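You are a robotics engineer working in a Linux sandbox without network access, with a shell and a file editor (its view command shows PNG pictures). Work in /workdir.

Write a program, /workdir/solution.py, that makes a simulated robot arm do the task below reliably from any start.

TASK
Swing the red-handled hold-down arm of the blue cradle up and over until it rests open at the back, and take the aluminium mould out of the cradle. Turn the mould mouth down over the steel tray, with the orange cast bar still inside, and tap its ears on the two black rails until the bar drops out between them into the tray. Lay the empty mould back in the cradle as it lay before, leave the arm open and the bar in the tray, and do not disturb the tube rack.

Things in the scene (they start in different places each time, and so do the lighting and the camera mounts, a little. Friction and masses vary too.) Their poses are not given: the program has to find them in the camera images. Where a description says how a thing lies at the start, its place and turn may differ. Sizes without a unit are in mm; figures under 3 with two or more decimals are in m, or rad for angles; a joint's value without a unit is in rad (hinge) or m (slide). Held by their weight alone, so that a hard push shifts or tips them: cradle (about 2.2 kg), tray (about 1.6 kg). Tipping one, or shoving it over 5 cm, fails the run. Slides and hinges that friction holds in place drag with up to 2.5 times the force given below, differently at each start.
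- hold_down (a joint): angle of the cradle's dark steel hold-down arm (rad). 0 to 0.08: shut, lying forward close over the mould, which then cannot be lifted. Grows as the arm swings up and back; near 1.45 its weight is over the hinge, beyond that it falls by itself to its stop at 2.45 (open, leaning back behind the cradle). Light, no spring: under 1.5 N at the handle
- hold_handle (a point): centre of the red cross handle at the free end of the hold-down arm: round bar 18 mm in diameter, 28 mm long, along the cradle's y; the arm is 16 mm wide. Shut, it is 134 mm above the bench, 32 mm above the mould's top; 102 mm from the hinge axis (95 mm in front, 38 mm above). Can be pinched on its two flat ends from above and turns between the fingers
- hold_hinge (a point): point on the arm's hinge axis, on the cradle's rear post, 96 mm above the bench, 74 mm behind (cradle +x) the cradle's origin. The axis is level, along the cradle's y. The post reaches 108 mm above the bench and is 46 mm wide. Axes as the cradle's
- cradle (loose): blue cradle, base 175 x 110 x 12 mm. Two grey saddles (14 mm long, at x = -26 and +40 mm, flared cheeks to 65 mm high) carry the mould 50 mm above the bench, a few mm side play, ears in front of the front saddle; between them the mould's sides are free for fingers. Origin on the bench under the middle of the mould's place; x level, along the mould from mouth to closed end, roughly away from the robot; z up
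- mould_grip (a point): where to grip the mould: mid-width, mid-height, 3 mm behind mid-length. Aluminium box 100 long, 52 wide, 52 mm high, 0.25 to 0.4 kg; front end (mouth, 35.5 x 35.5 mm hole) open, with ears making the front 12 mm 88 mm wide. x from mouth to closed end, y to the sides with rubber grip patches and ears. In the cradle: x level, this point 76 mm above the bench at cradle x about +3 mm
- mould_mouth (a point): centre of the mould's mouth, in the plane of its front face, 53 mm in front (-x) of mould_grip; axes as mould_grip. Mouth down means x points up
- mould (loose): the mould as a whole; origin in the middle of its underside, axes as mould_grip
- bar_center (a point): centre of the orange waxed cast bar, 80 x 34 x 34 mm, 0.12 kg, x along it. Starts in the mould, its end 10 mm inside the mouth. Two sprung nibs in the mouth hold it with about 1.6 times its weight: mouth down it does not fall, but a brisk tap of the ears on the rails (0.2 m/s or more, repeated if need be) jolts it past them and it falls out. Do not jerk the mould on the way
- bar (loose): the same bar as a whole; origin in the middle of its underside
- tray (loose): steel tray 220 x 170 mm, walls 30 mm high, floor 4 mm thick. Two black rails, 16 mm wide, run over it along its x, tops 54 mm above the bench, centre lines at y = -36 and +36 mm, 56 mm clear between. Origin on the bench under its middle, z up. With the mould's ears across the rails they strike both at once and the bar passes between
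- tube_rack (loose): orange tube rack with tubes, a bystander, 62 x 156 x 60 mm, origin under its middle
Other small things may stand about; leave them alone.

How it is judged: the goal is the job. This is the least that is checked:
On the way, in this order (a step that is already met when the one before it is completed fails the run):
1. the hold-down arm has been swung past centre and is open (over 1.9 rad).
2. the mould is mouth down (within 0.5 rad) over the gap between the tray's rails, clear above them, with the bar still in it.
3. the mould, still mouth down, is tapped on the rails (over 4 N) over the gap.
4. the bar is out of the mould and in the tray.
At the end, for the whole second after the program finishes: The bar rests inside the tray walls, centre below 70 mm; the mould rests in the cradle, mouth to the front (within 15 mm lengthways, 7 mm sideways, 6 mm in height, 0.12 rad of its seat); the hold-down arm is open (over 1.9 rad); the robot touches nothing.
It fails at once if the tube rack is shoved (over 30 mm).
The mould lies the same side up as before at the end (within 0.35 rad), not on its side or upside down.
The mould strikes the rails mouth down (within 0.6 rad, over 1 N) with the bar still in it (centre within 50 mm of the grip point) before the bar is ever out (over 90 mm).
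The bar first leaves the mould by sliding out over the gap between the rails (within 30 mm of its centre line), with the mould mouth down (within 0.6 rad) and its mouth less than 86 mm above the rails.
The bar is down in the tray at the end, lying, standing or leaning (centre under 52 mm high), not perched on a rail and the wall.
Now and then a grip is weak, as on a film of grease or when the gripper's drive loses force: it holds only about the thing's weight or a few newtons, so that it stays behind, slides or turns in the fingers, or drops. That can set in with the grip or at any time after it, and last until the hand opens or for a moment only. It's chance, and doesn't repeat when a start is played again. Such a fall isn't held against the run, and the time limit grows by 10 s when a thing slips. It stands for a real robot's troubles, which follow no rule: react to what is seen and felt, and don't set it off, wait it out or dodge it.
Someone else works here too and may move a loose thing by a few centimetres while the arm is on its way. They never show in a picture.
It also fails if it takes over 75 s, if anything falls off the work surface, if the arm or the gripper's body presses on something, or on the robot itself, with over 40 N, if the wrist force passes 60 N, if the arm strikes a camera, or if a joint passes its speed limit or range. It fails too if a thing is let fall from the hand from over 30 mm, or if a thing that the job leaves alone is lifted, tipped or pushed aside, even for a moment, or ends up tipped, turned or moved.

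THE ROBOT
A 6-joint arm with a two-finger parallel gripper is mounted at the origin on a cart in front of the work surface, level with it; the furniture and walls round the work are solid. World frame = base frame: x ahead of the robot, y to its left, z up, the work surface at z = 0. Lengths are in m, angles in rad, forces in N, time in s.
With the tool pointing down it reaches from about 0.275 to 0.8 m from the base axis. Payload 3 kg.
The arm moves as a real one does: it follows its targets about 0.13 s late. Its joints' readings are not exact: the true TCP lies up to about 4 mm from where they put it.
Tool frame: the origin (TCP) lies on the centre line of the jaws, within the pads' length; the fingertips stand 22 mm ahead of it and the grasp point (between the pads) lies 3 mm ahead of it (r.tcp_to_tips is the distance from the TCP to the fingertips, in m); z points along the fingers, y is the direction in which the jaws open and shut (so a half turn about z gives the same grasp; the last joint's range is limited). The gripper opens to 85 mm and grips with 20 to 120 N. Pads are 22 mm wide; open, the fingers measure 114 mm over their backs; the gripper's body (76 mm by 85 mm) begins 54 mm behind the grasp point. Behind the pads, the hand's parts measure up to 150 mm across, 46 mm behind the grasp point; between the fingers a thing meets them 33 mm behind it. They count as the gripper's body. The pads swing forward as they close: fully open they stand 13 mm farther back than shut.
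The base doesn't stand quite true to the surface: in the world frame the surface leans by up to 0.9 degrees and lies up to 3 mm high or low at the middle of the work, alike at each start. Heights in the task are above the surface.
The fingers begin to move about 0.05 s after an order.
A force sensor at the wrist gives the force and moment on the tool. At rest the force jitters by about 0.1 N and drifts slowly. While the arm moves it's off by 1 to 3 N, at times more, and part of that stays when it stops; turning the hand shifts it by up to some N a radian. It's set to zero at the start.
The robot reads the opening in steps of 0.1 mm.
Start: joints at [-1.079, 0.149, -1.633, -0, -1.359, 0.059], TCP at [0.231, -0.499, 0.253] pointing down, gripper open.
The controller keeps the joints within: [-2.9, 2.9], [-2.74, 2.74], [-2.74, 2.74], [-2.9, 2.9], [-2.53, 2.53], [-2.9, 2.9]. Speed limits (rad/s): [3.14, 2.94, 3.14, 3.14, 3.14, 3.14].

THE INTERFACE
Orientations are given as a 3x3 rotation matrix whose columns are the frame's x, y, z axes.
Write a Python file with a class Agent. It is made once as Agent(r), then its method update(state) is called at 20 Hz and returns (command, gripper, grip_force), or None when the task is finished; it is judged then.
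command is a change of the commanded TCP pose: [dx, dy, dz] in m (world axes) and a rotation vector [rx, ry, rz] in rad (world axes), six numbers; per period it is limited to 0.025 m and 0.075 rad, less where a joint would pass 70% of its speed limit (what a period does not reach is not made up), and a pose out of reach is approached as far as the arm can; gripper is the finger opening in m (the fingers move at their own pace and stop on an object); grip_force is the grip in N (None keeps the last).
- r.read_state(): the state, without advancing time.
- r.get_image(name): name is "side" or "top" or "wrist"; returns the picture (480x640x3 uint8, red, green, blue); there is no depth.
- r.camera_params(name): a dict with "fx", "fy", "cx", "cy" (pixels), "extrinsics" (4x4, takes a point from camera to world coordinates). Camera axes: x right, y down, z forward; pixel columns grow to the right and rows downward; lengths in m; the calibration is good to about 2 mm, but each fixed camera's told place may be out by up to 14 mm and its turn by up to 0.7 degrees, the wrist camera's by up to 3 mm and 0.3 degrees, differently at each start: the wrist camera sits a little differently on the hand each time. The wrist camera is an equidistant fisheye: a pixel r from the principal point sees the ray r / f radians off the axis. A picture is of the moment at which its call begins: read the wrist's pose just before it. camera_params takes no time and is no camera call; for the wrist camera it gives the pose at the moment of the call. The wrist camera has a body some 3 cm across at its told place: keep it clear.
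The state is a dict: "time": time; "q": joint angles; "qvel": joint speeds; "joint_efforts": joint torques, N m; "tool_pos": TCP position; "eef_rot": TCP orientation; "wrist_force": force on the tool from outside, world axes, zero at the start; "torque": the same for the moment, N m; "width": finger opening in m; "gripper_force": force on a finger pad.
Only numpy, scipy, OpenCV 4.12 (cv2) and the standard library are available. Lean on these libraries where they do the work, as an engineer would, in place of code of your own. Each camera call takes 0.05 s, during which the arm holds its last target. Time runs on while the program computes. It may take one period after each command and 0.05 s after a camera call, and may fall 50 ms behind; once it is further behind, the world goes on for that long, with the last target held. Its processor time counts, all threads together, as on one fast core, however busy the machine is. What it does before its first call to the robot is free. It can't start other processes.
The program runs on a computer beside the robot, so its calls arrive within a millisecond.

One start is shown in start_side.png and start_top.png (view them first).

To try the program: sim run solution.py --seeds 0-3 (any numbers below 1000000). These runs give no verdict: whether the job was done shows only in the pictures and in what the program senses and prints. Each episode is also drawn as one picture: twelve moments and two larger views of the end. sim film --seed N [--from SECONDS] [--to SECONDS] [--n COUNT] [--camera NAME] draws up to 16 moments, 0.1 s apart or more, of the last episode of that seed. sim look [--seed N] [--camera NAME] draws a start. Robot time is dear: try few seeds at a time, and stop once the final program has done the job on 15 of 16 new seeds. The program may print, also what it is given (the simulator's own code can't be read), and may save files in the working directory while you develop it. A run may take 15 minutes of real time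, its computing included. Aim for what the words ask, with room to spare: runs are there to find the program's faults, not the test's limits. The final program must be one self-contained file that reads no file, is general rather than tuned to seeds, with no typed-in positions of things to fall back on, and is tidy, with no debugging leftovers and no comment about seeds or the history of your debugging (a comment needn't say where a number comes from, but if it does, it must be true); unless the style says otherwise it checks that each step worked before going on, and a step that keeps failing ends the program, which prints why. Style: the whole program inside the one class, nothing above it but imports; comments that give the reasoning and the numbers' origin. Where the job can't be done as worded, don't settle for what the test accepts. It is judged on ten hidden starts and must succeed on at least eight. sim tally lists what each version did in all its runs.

View /workdir/start_side.png

View /workdir/start_top.png

```bash
cd /workdir; ls -la; sim --help; sim run --help; sim look --help; sim film --help; nproc; python3 -V; python3 -c "import matplotlib; print('mpl')"
```

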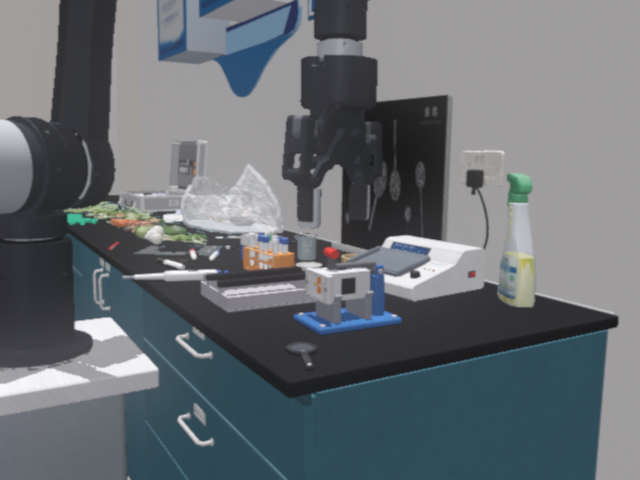

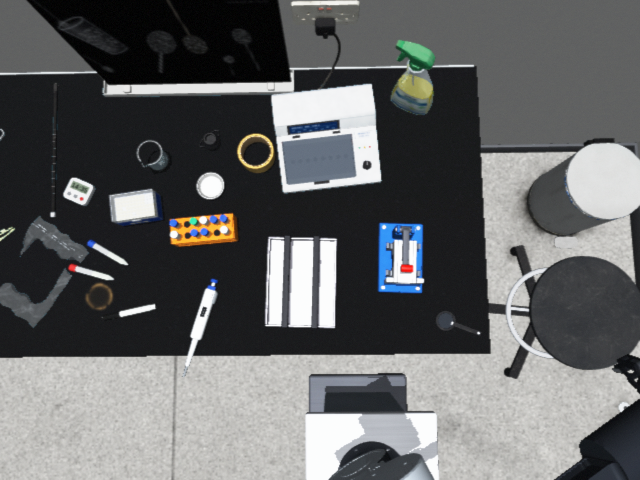

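```text
total 756
drwxr-xr-x  3 agent agent   4096 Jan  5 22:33 .
drwxr-xr-x 23 root  root    4096 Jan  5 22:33 ..
drwxr-xr-x  2 agent agent   4096 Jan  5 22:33 pics
-rw-r--r--  1 agent agent 322139 Jan  1  1970 start_side.png
-rw-r--r--  1 agent agent 437156 Jan  1  1970 start_top.png
usage: sim [-h] {run,look,film,tally} ...

positional arguments:
  {run,look,film,tally}

options:
  -h, --help            show this help message and exit
usage: sim run [-h] [--seeds SEEDS] [--film] program

positional arguments:
  program

options:
  -h, --help     show this help message and exit
  --seeds SEEDS
  --film
usage: sim look [-h] [--seed SEED] [--camera CAMERA]

options:
  -h, --help       show this help message and exit
  --seed SEED
  --camera CAMERA
usage: sim film [-h] [--seed SEED] [--from START] [--to STOP] [--n N]
                [--camera CAMERA]

options:
  -h, --help       show this help message and exit
  --seed SEED
  --from START
  --to STOP
  --n N
  --camera CAMERA
4
Python 3.13.15
Traceback (most recent call last):
  File "<string>", line 1, in <module>
    import matplotlib; print('mpl')
    ^^^^^^^^^^^^^^^^^
ModuleNotFoundError: No module named 'matplotlib'
```

```bash
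cd /workdir; for s in 0 1 2 3 4 5; do sim look --seed $s --camera top; done; sim look --seed 0 --camera wrist; ls pics; sim tally
```

```text
picture: /workdir/pics/look_1.png
picture: /workdir/pics/look_2.png
picture: /workdir/pics/look_3.png
picture: /workdir/pics/look_4.png
picture: /workdir/pics/look_5.png
picture: /workdir/pics/look_6.png
picture: /workdir/pics/look_7.png
look_1.png
look_2.png
look_3.png
look_4.png
look_5.png
look_6.png
look_7.png
no runs yet
```

```bash
cd /workdir; python3 -c "
import cv2,numpy as np
a=[cv2.imread(f'pics/look_{i}.png') for i in range(1,8)]
print([x.shape for x in a])
cv2.imwrite('m.png',np.vstack([np.hstack(a[0:3]),np.hstack(a[3:6])]))"
```

View /workdir/m.png

View /workdir/pics/look_7.png

```text
[(480, 640, 3), (480, 640, 3), (480, 640, 3), (480, 640, 3), (480, 640, 3), (480, 640, 3), (480, 640, 3)]
```

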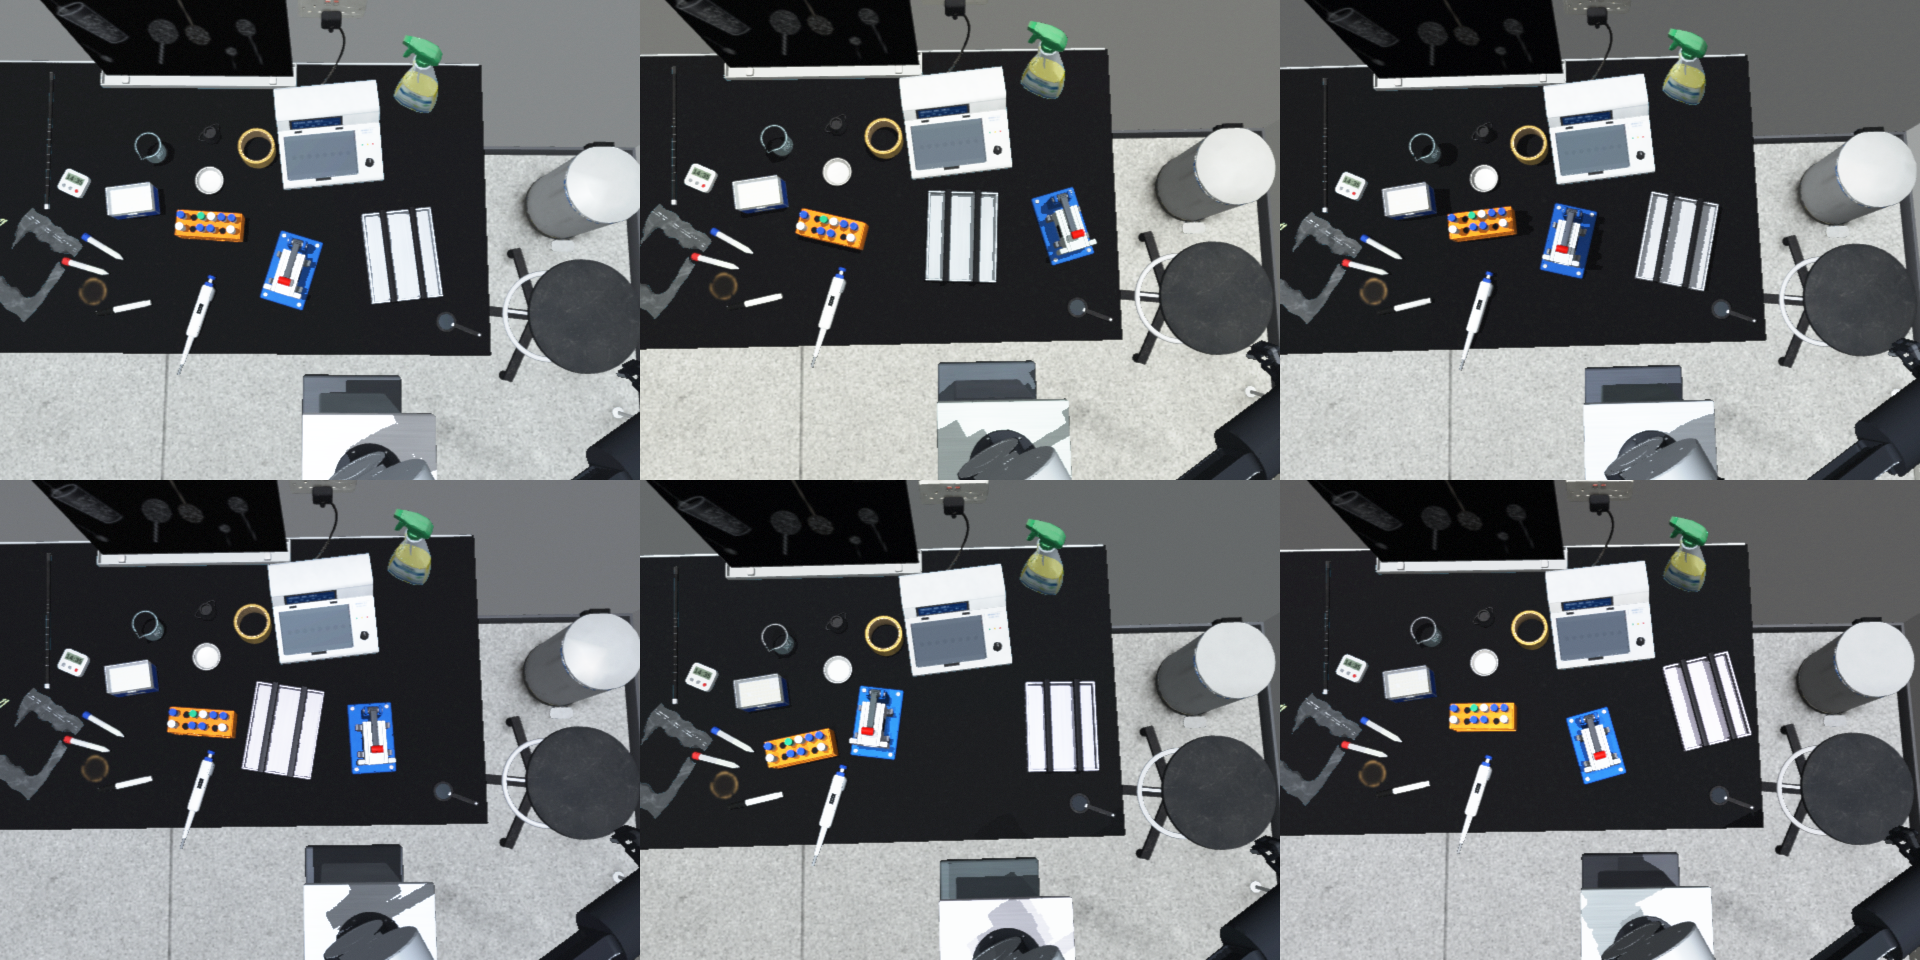

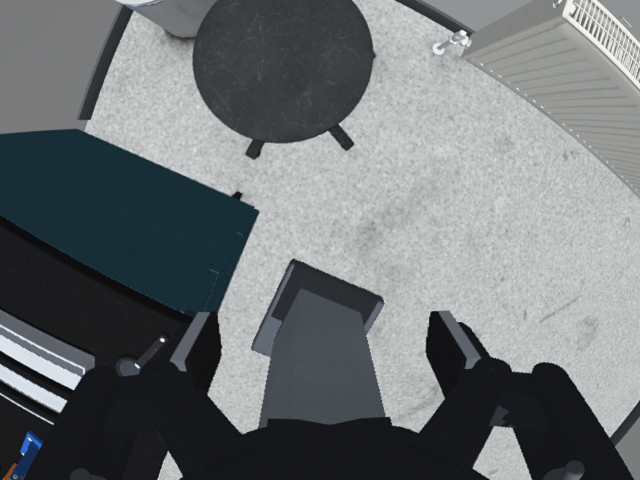

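```bash
cd /workdir; mkdir -p d; cat > ex0.py <<'E'
import numpy as np, cv2, pickle
from scipy.spatial.transform import Rotation as Ro
np.set_printoptions(precision=4,suppress=True)
class Agent:
    def __init__(s,r):
        s.r=r; s.g=s.run(); s.log=[]; s.sh=[]
    def update(s,st):
        s.st=st; s.log.append(st)
        return next(s.g,None)
    def snap(s,n):
        p=s.r.camera_params(n); im=s.r.get_image(n); s.sh.append((n,p,im,s.r.read_state())); cv2.imwrite(f'd/e0_{len(s.sh)-1}.png',im[...,::-1]); return p,im
    def go(s,p,R,T):
        p0,R0=s.p.copy(),s.R.copy(); w=Ro.from_matrix(R@R0.T).as_rotvec(); n=int(T*20); a=0
        for i in range(1,n+1):
            u=i/n; u=u*u*(3-2*u)
            yield np.r_[(p-p0)*(u-a),w*(u-a)],0.085,None
            a=u
        s.p,s.R=p,R
        for i in range(8): yield np.zeros(6),0.085,None
        print(s.st['tool_pos']-p,s.st['q'],s.st['wrist_force'])
    def run(s):
        print(s.st)
        for n in ['top','side','wrist']:
            print(n,s.snap(n)[0])
        s.p,s.R=np.array(s.st['tool_pos']),np.array(s.st['eef_rot'])
        T=np.eye(4);T[:3,:3]=s.R;T[:3,3]=s.p
        print(np.linalg.inv(T)@s.sh[2][1]['extrinsics'])
        _,P,im,_=s.sh[0]
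        h=cv2.cvtColor(im,cv2.COLOR_RGB2HSV); m=cv2.inRange(h,(100,150,120),(115,255,255))
        m=cv2.morphologyEx(m,cv2.MORPH_CLOSE,np.ones((9,9)))
        c=max(cv2.findContours(m,0,1)[0],key=cv2.contourArea); (u,v),_,_=cv2.minAreaRect(c)
        E=np.array(P['extrinsics']); d=E[:3,:3]@[(u-P['cx'])/P['fx'],(v-P['cy'])/P['fy'],1]; c=E[:3,3]+d*(0.012-E[2,3])/d[2]; print(c)
        yaw=np.arctan2(s.R[1,0],s.R[0,0]); print(yaw)
        sg=1 if abs(yaw)<1.57 else -1
        R=np.diag([sg,-sg,-1.])
        yield from s.go(np.array([0.42,-0.3,0.3]),Ro.from_rotvec([0,0,-.5]).as_matrix()@R,1.5)
        s.snap('wrist')
        for dp,w in [((-0.03,0,.28),(0,0,0)),((-0.03,0,.2),(0,0,0)),((-0.1,0,.2),(0,-0.6,0)),((0.05,0,.22),(0,0.6,0)),((0,-0.12,.2),(0.7,0,0)),((0,-0.25,.22),(0,0,0.4)),((0,-0.25,.2),(0,-0.8,0))]:
            yield from s.go(np.r_[c[:2],0]+dp,Ro.from_rotvec(w).as_matrix()@R,2)
            s.snap('wrist')
        s.snap('top');s.snap('side')
        pickle.dump((s.log,s.sh),open('d/e0.pkl','wb'))
E
sim run ex0.py --seeds 0
```

```text
seed 0: ran (20.65 s)
  peaks (forces smoothed over 0.04 s; joint_speed as a share of its limit): {'wrist_N': 0.83, 'joint_speed': 0.33}
  printed:
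    {'time': 0.0, 'q': array([-1.0791,  0.1496, -1.6335,  0.0001, -1.3595,  0.0589]), 'qvel': array([ 0.0009, -0.0007, -0.0028, -0.0009, -0.0015, -0.0005]), 'joint_efforts': array([ -0.1926, -25.2645,  20.2077,  -0.7082,   0.0165,   0.0022]), 'tool_pos': array([ 0.2306, -0.4991,  0.2528]), 'eef_rot': array([[ 0.4194, -0.9078, -0.0004],
           [-0.9078, -0.4194,  0.001 ],
           [-0.0011, -0.    , -1.    ]]), 'wrist_force': array([0., 0., 0.]), 'torque': array([-0.0001, -0.001 ,  0.0006]), 'gripper_force': 0.0, 'width': 0.08539799999999999}
    top {'fx': 567.763296099596, 'fy': 567.763296099596, 'cx': 319.25279647790893, 'cy': 236.4667983308057, 'extrinsics': array([[-0.003 , -0.9903,  0.1386,  0.3896],
           [-1.    ,  0.0039,  0.0061,  0.1128],
           [-0.0066, -0.1386, -0.9903,  1.4092],
           [ 0.    ,  0.    ,  0.    ,  1.    ]])}
    side {'fx': 618.9916824160654, 'fy': 618.9916824160654, 'cx': 320.26987799858654, 'cy': 239.50466745966224, 'extrinsics': array([[ 0.8616, -0.1007,  0.4975, -0.1016],
           [-0.5067, -0.112 ,  0.8548, -1.0296],
           [-0.0304, -0.9886, -0.1475,  0.2952],
           [ 0.    ,  0.    ,  0.    ,  1.    ]])}
    wrist {'fx': 371.64829954431775, 'fy': 371.64829954431775, 'cx': 316.9594909817683, 'cy': 242.54712929634564, 'extrinsics': array([[-0.9075, -0.4007, -0.126 ,  0.2651],
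           [-0.42  ,  0.8657,  0.2722, -0.5666],
           [-0.    ,  0.2999, -0.954 ,  0.3718],
           [ 0.    ,  0.    ,  0.    ,  1.    ]])}
    [[ 0.0007 -0.9543 -0.2989  0.0757]
     [ 1.      0.0007  0.0002 -0.0029]
     [-0.     -0.2989  0.9543 -0.1191]
     [ 0.      0.      0.      1.    ]]
    [0.5028 0.1915 0.012 ]
    -1.1380071132287202
    [-0.0001 -0.      0.0005] [-0.5577  0.0379 -1.6571  0.0001 -1.4455 -0.0578] [-3.9075 -0.3846 -0.4274]
    [-0.0005 -0.0002  0.0006] [ 0.4483  0.0288 -1.7063  0.0001 -1.4061  0.448 ] [-6.4657 -2.6239 -0.2554]
    [ 0.0002 -0.0003  0.0006] [ 0.4483  0.0823 -1.8142 -0.0013 -1.244   0.4483] [-6.7071 -2.2882  0.1214]
    [ 0.0002 -0.0001  0.0008] [ 0.7625 -0.4754 -2.4499 -0.5789 -0.7949  1.0968] [-5.2962 -2.705  -2.8583]
    [-0.0002  0.0002  0.0011] [ 0.3033  0.7225 -1.0284  0.1813 -1.9603  0.3224] [-6.0247 -2.6352  3.0508]
    [ 0.0002 -0.0003  0.0006] [-0.1943  0.1729 -1.799   0.6989 -1.3848 -0.4054] [-6.6982 -2.6585  2.5778]
    [ 0.0002 -0.0003  0.0007] [-0.0527  0.056  -1.8     0.0006 -1.2842 -0.4528] [-7.6472 -4.5729 -0.1387]
    [ 0.0002 -0.0004  0.0012] [-0.0938 -0.4437 -2.4377  0.1943 -0.3538 -0.2485] [-4.3304 -2.6692 -3.6052]
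seed 0 drawn, picture: /workdir/pics/film_1_0.png
1 run
```

```bash
cd /workdir; cat > mon.py <<'E'
import cv2,numpy as np,sys
n=int(sys.argv[1]); a=[cv2.imread(f) for f in sys.argv[2:]]
for x,f in zip(a,sys.argv[2:]): cv2.putText(x,f,(5,15),0,.5,(0,255,0))
while len(a)%n: a.append(a[0]*0)
cv2.imwrite('m.png',np.vstack([np.hstack(a[i:i+n]) for i in range(0,len(a),n)]))
E
python3 mon.py 3 d/e0_{3,4,5,6,7,8,9,10,12}.png
```

View /workdir/m.png

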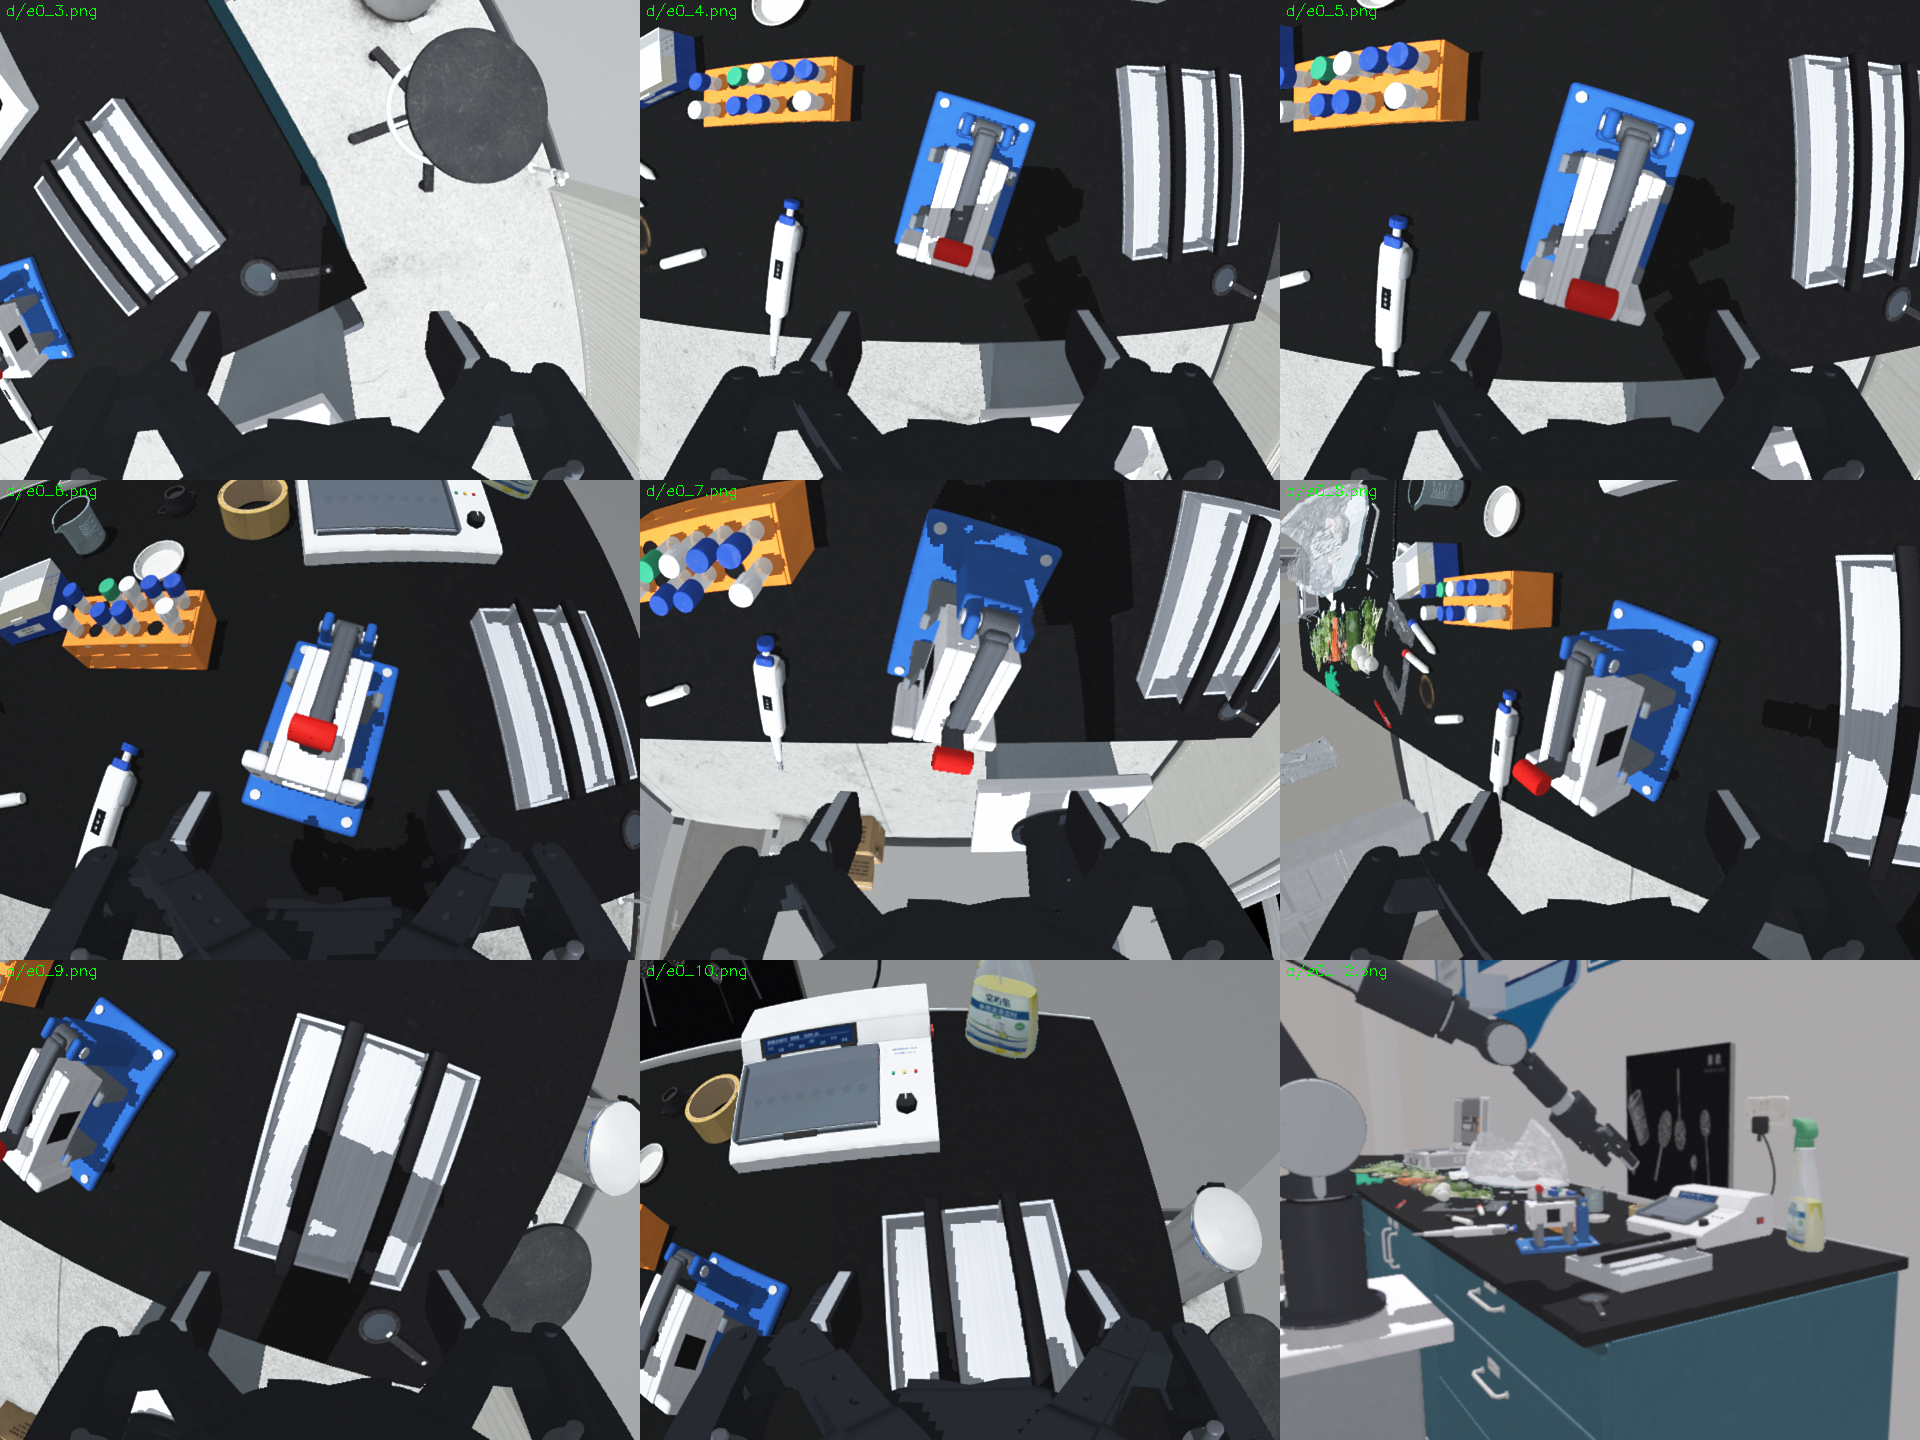

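```bash
cd /workdir; cat > kin.py <<'E'
import pickle,numpy as np
from scipy.spatial.transform import Rotation as Ro
from scipy.optimize import least_squares
np.set_printoptions(precision=4,suppress=True,linewidth=160)
log,sh=pickle.load(open('d/e0.pkl','rb'))
import itertools
def fk(q,L,sg):
    R=np.eye(3);p=np.zeros(3)
    for i,ax in enumerate([2,1,1,2,1,2]):
        p=p+R@L[i]; R=R@Ro.from_rotvec(np.eye(3)[ax]*q[i]*sg[i]).as_matrix()
    return p+R@L[6],R
D=log[::8]
for sg in itertools.product([1,-1],repeat=6):
    M=np.array([fk(s['q'],np.zeros((7,3)),sg)[1].T@s['eef_rot'] for s in D])
    if M.std(0).max()<.01:
        print(sg,M.mean(0))
        r=least_squares(lambda x:np.r_[np.concatenate([fk(s['q'],x.reshape(7,3),sg)[0]-s['tool_pos'] for s in D]),1e-4*x],np.zeros(21)); print(r.x.reshape(7,3),abs(r.fun).max())
E
python3 kin.py
python3 -c "
import cv2,numpy as np
a=[cv2.resize(cv2.imread(f'd/e0_{i}.png')[y:y+300,x:x+240],None,fx=3,fy=3,interpolation=cv2.INTER_CUBIC) for i,x,y in [(5,210,50),(6,200,90),(8,210,80)]]
cv2.imwrite('m.png',np.hstack(a))
a=[cv2.resize(cv2.imread(f)[y:y+110,x:x+140],None,fx=7,fy=7,interpolation=cv2.INTER_CUBIC) for f,x,y in [('start_side.png',280,235),('d/e0_12.png',210,205)]]
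cv2.imwrite('m2.png',np.hstack(a))"
```

View /workdir/m.png

View /workdir/m2.png

```text
(1, 1, -1, 1, -1, 1) [[-1. -0.  0.]
 [ 0. -1. -0.]
 [ 0.  0.  1.]]
[[ 0.     -0.      0.1415]
 [ 0.      0.006   0.1415]
 [-0.      0.006   0.3768]
 [-0.      0.006   0.2521]
 [ 0.     -0.0252  0.2521]
 [-0.     -0.0252  0.1483]
 [-0.     -0.      0.1483]] 3.768299878158316e-05
```

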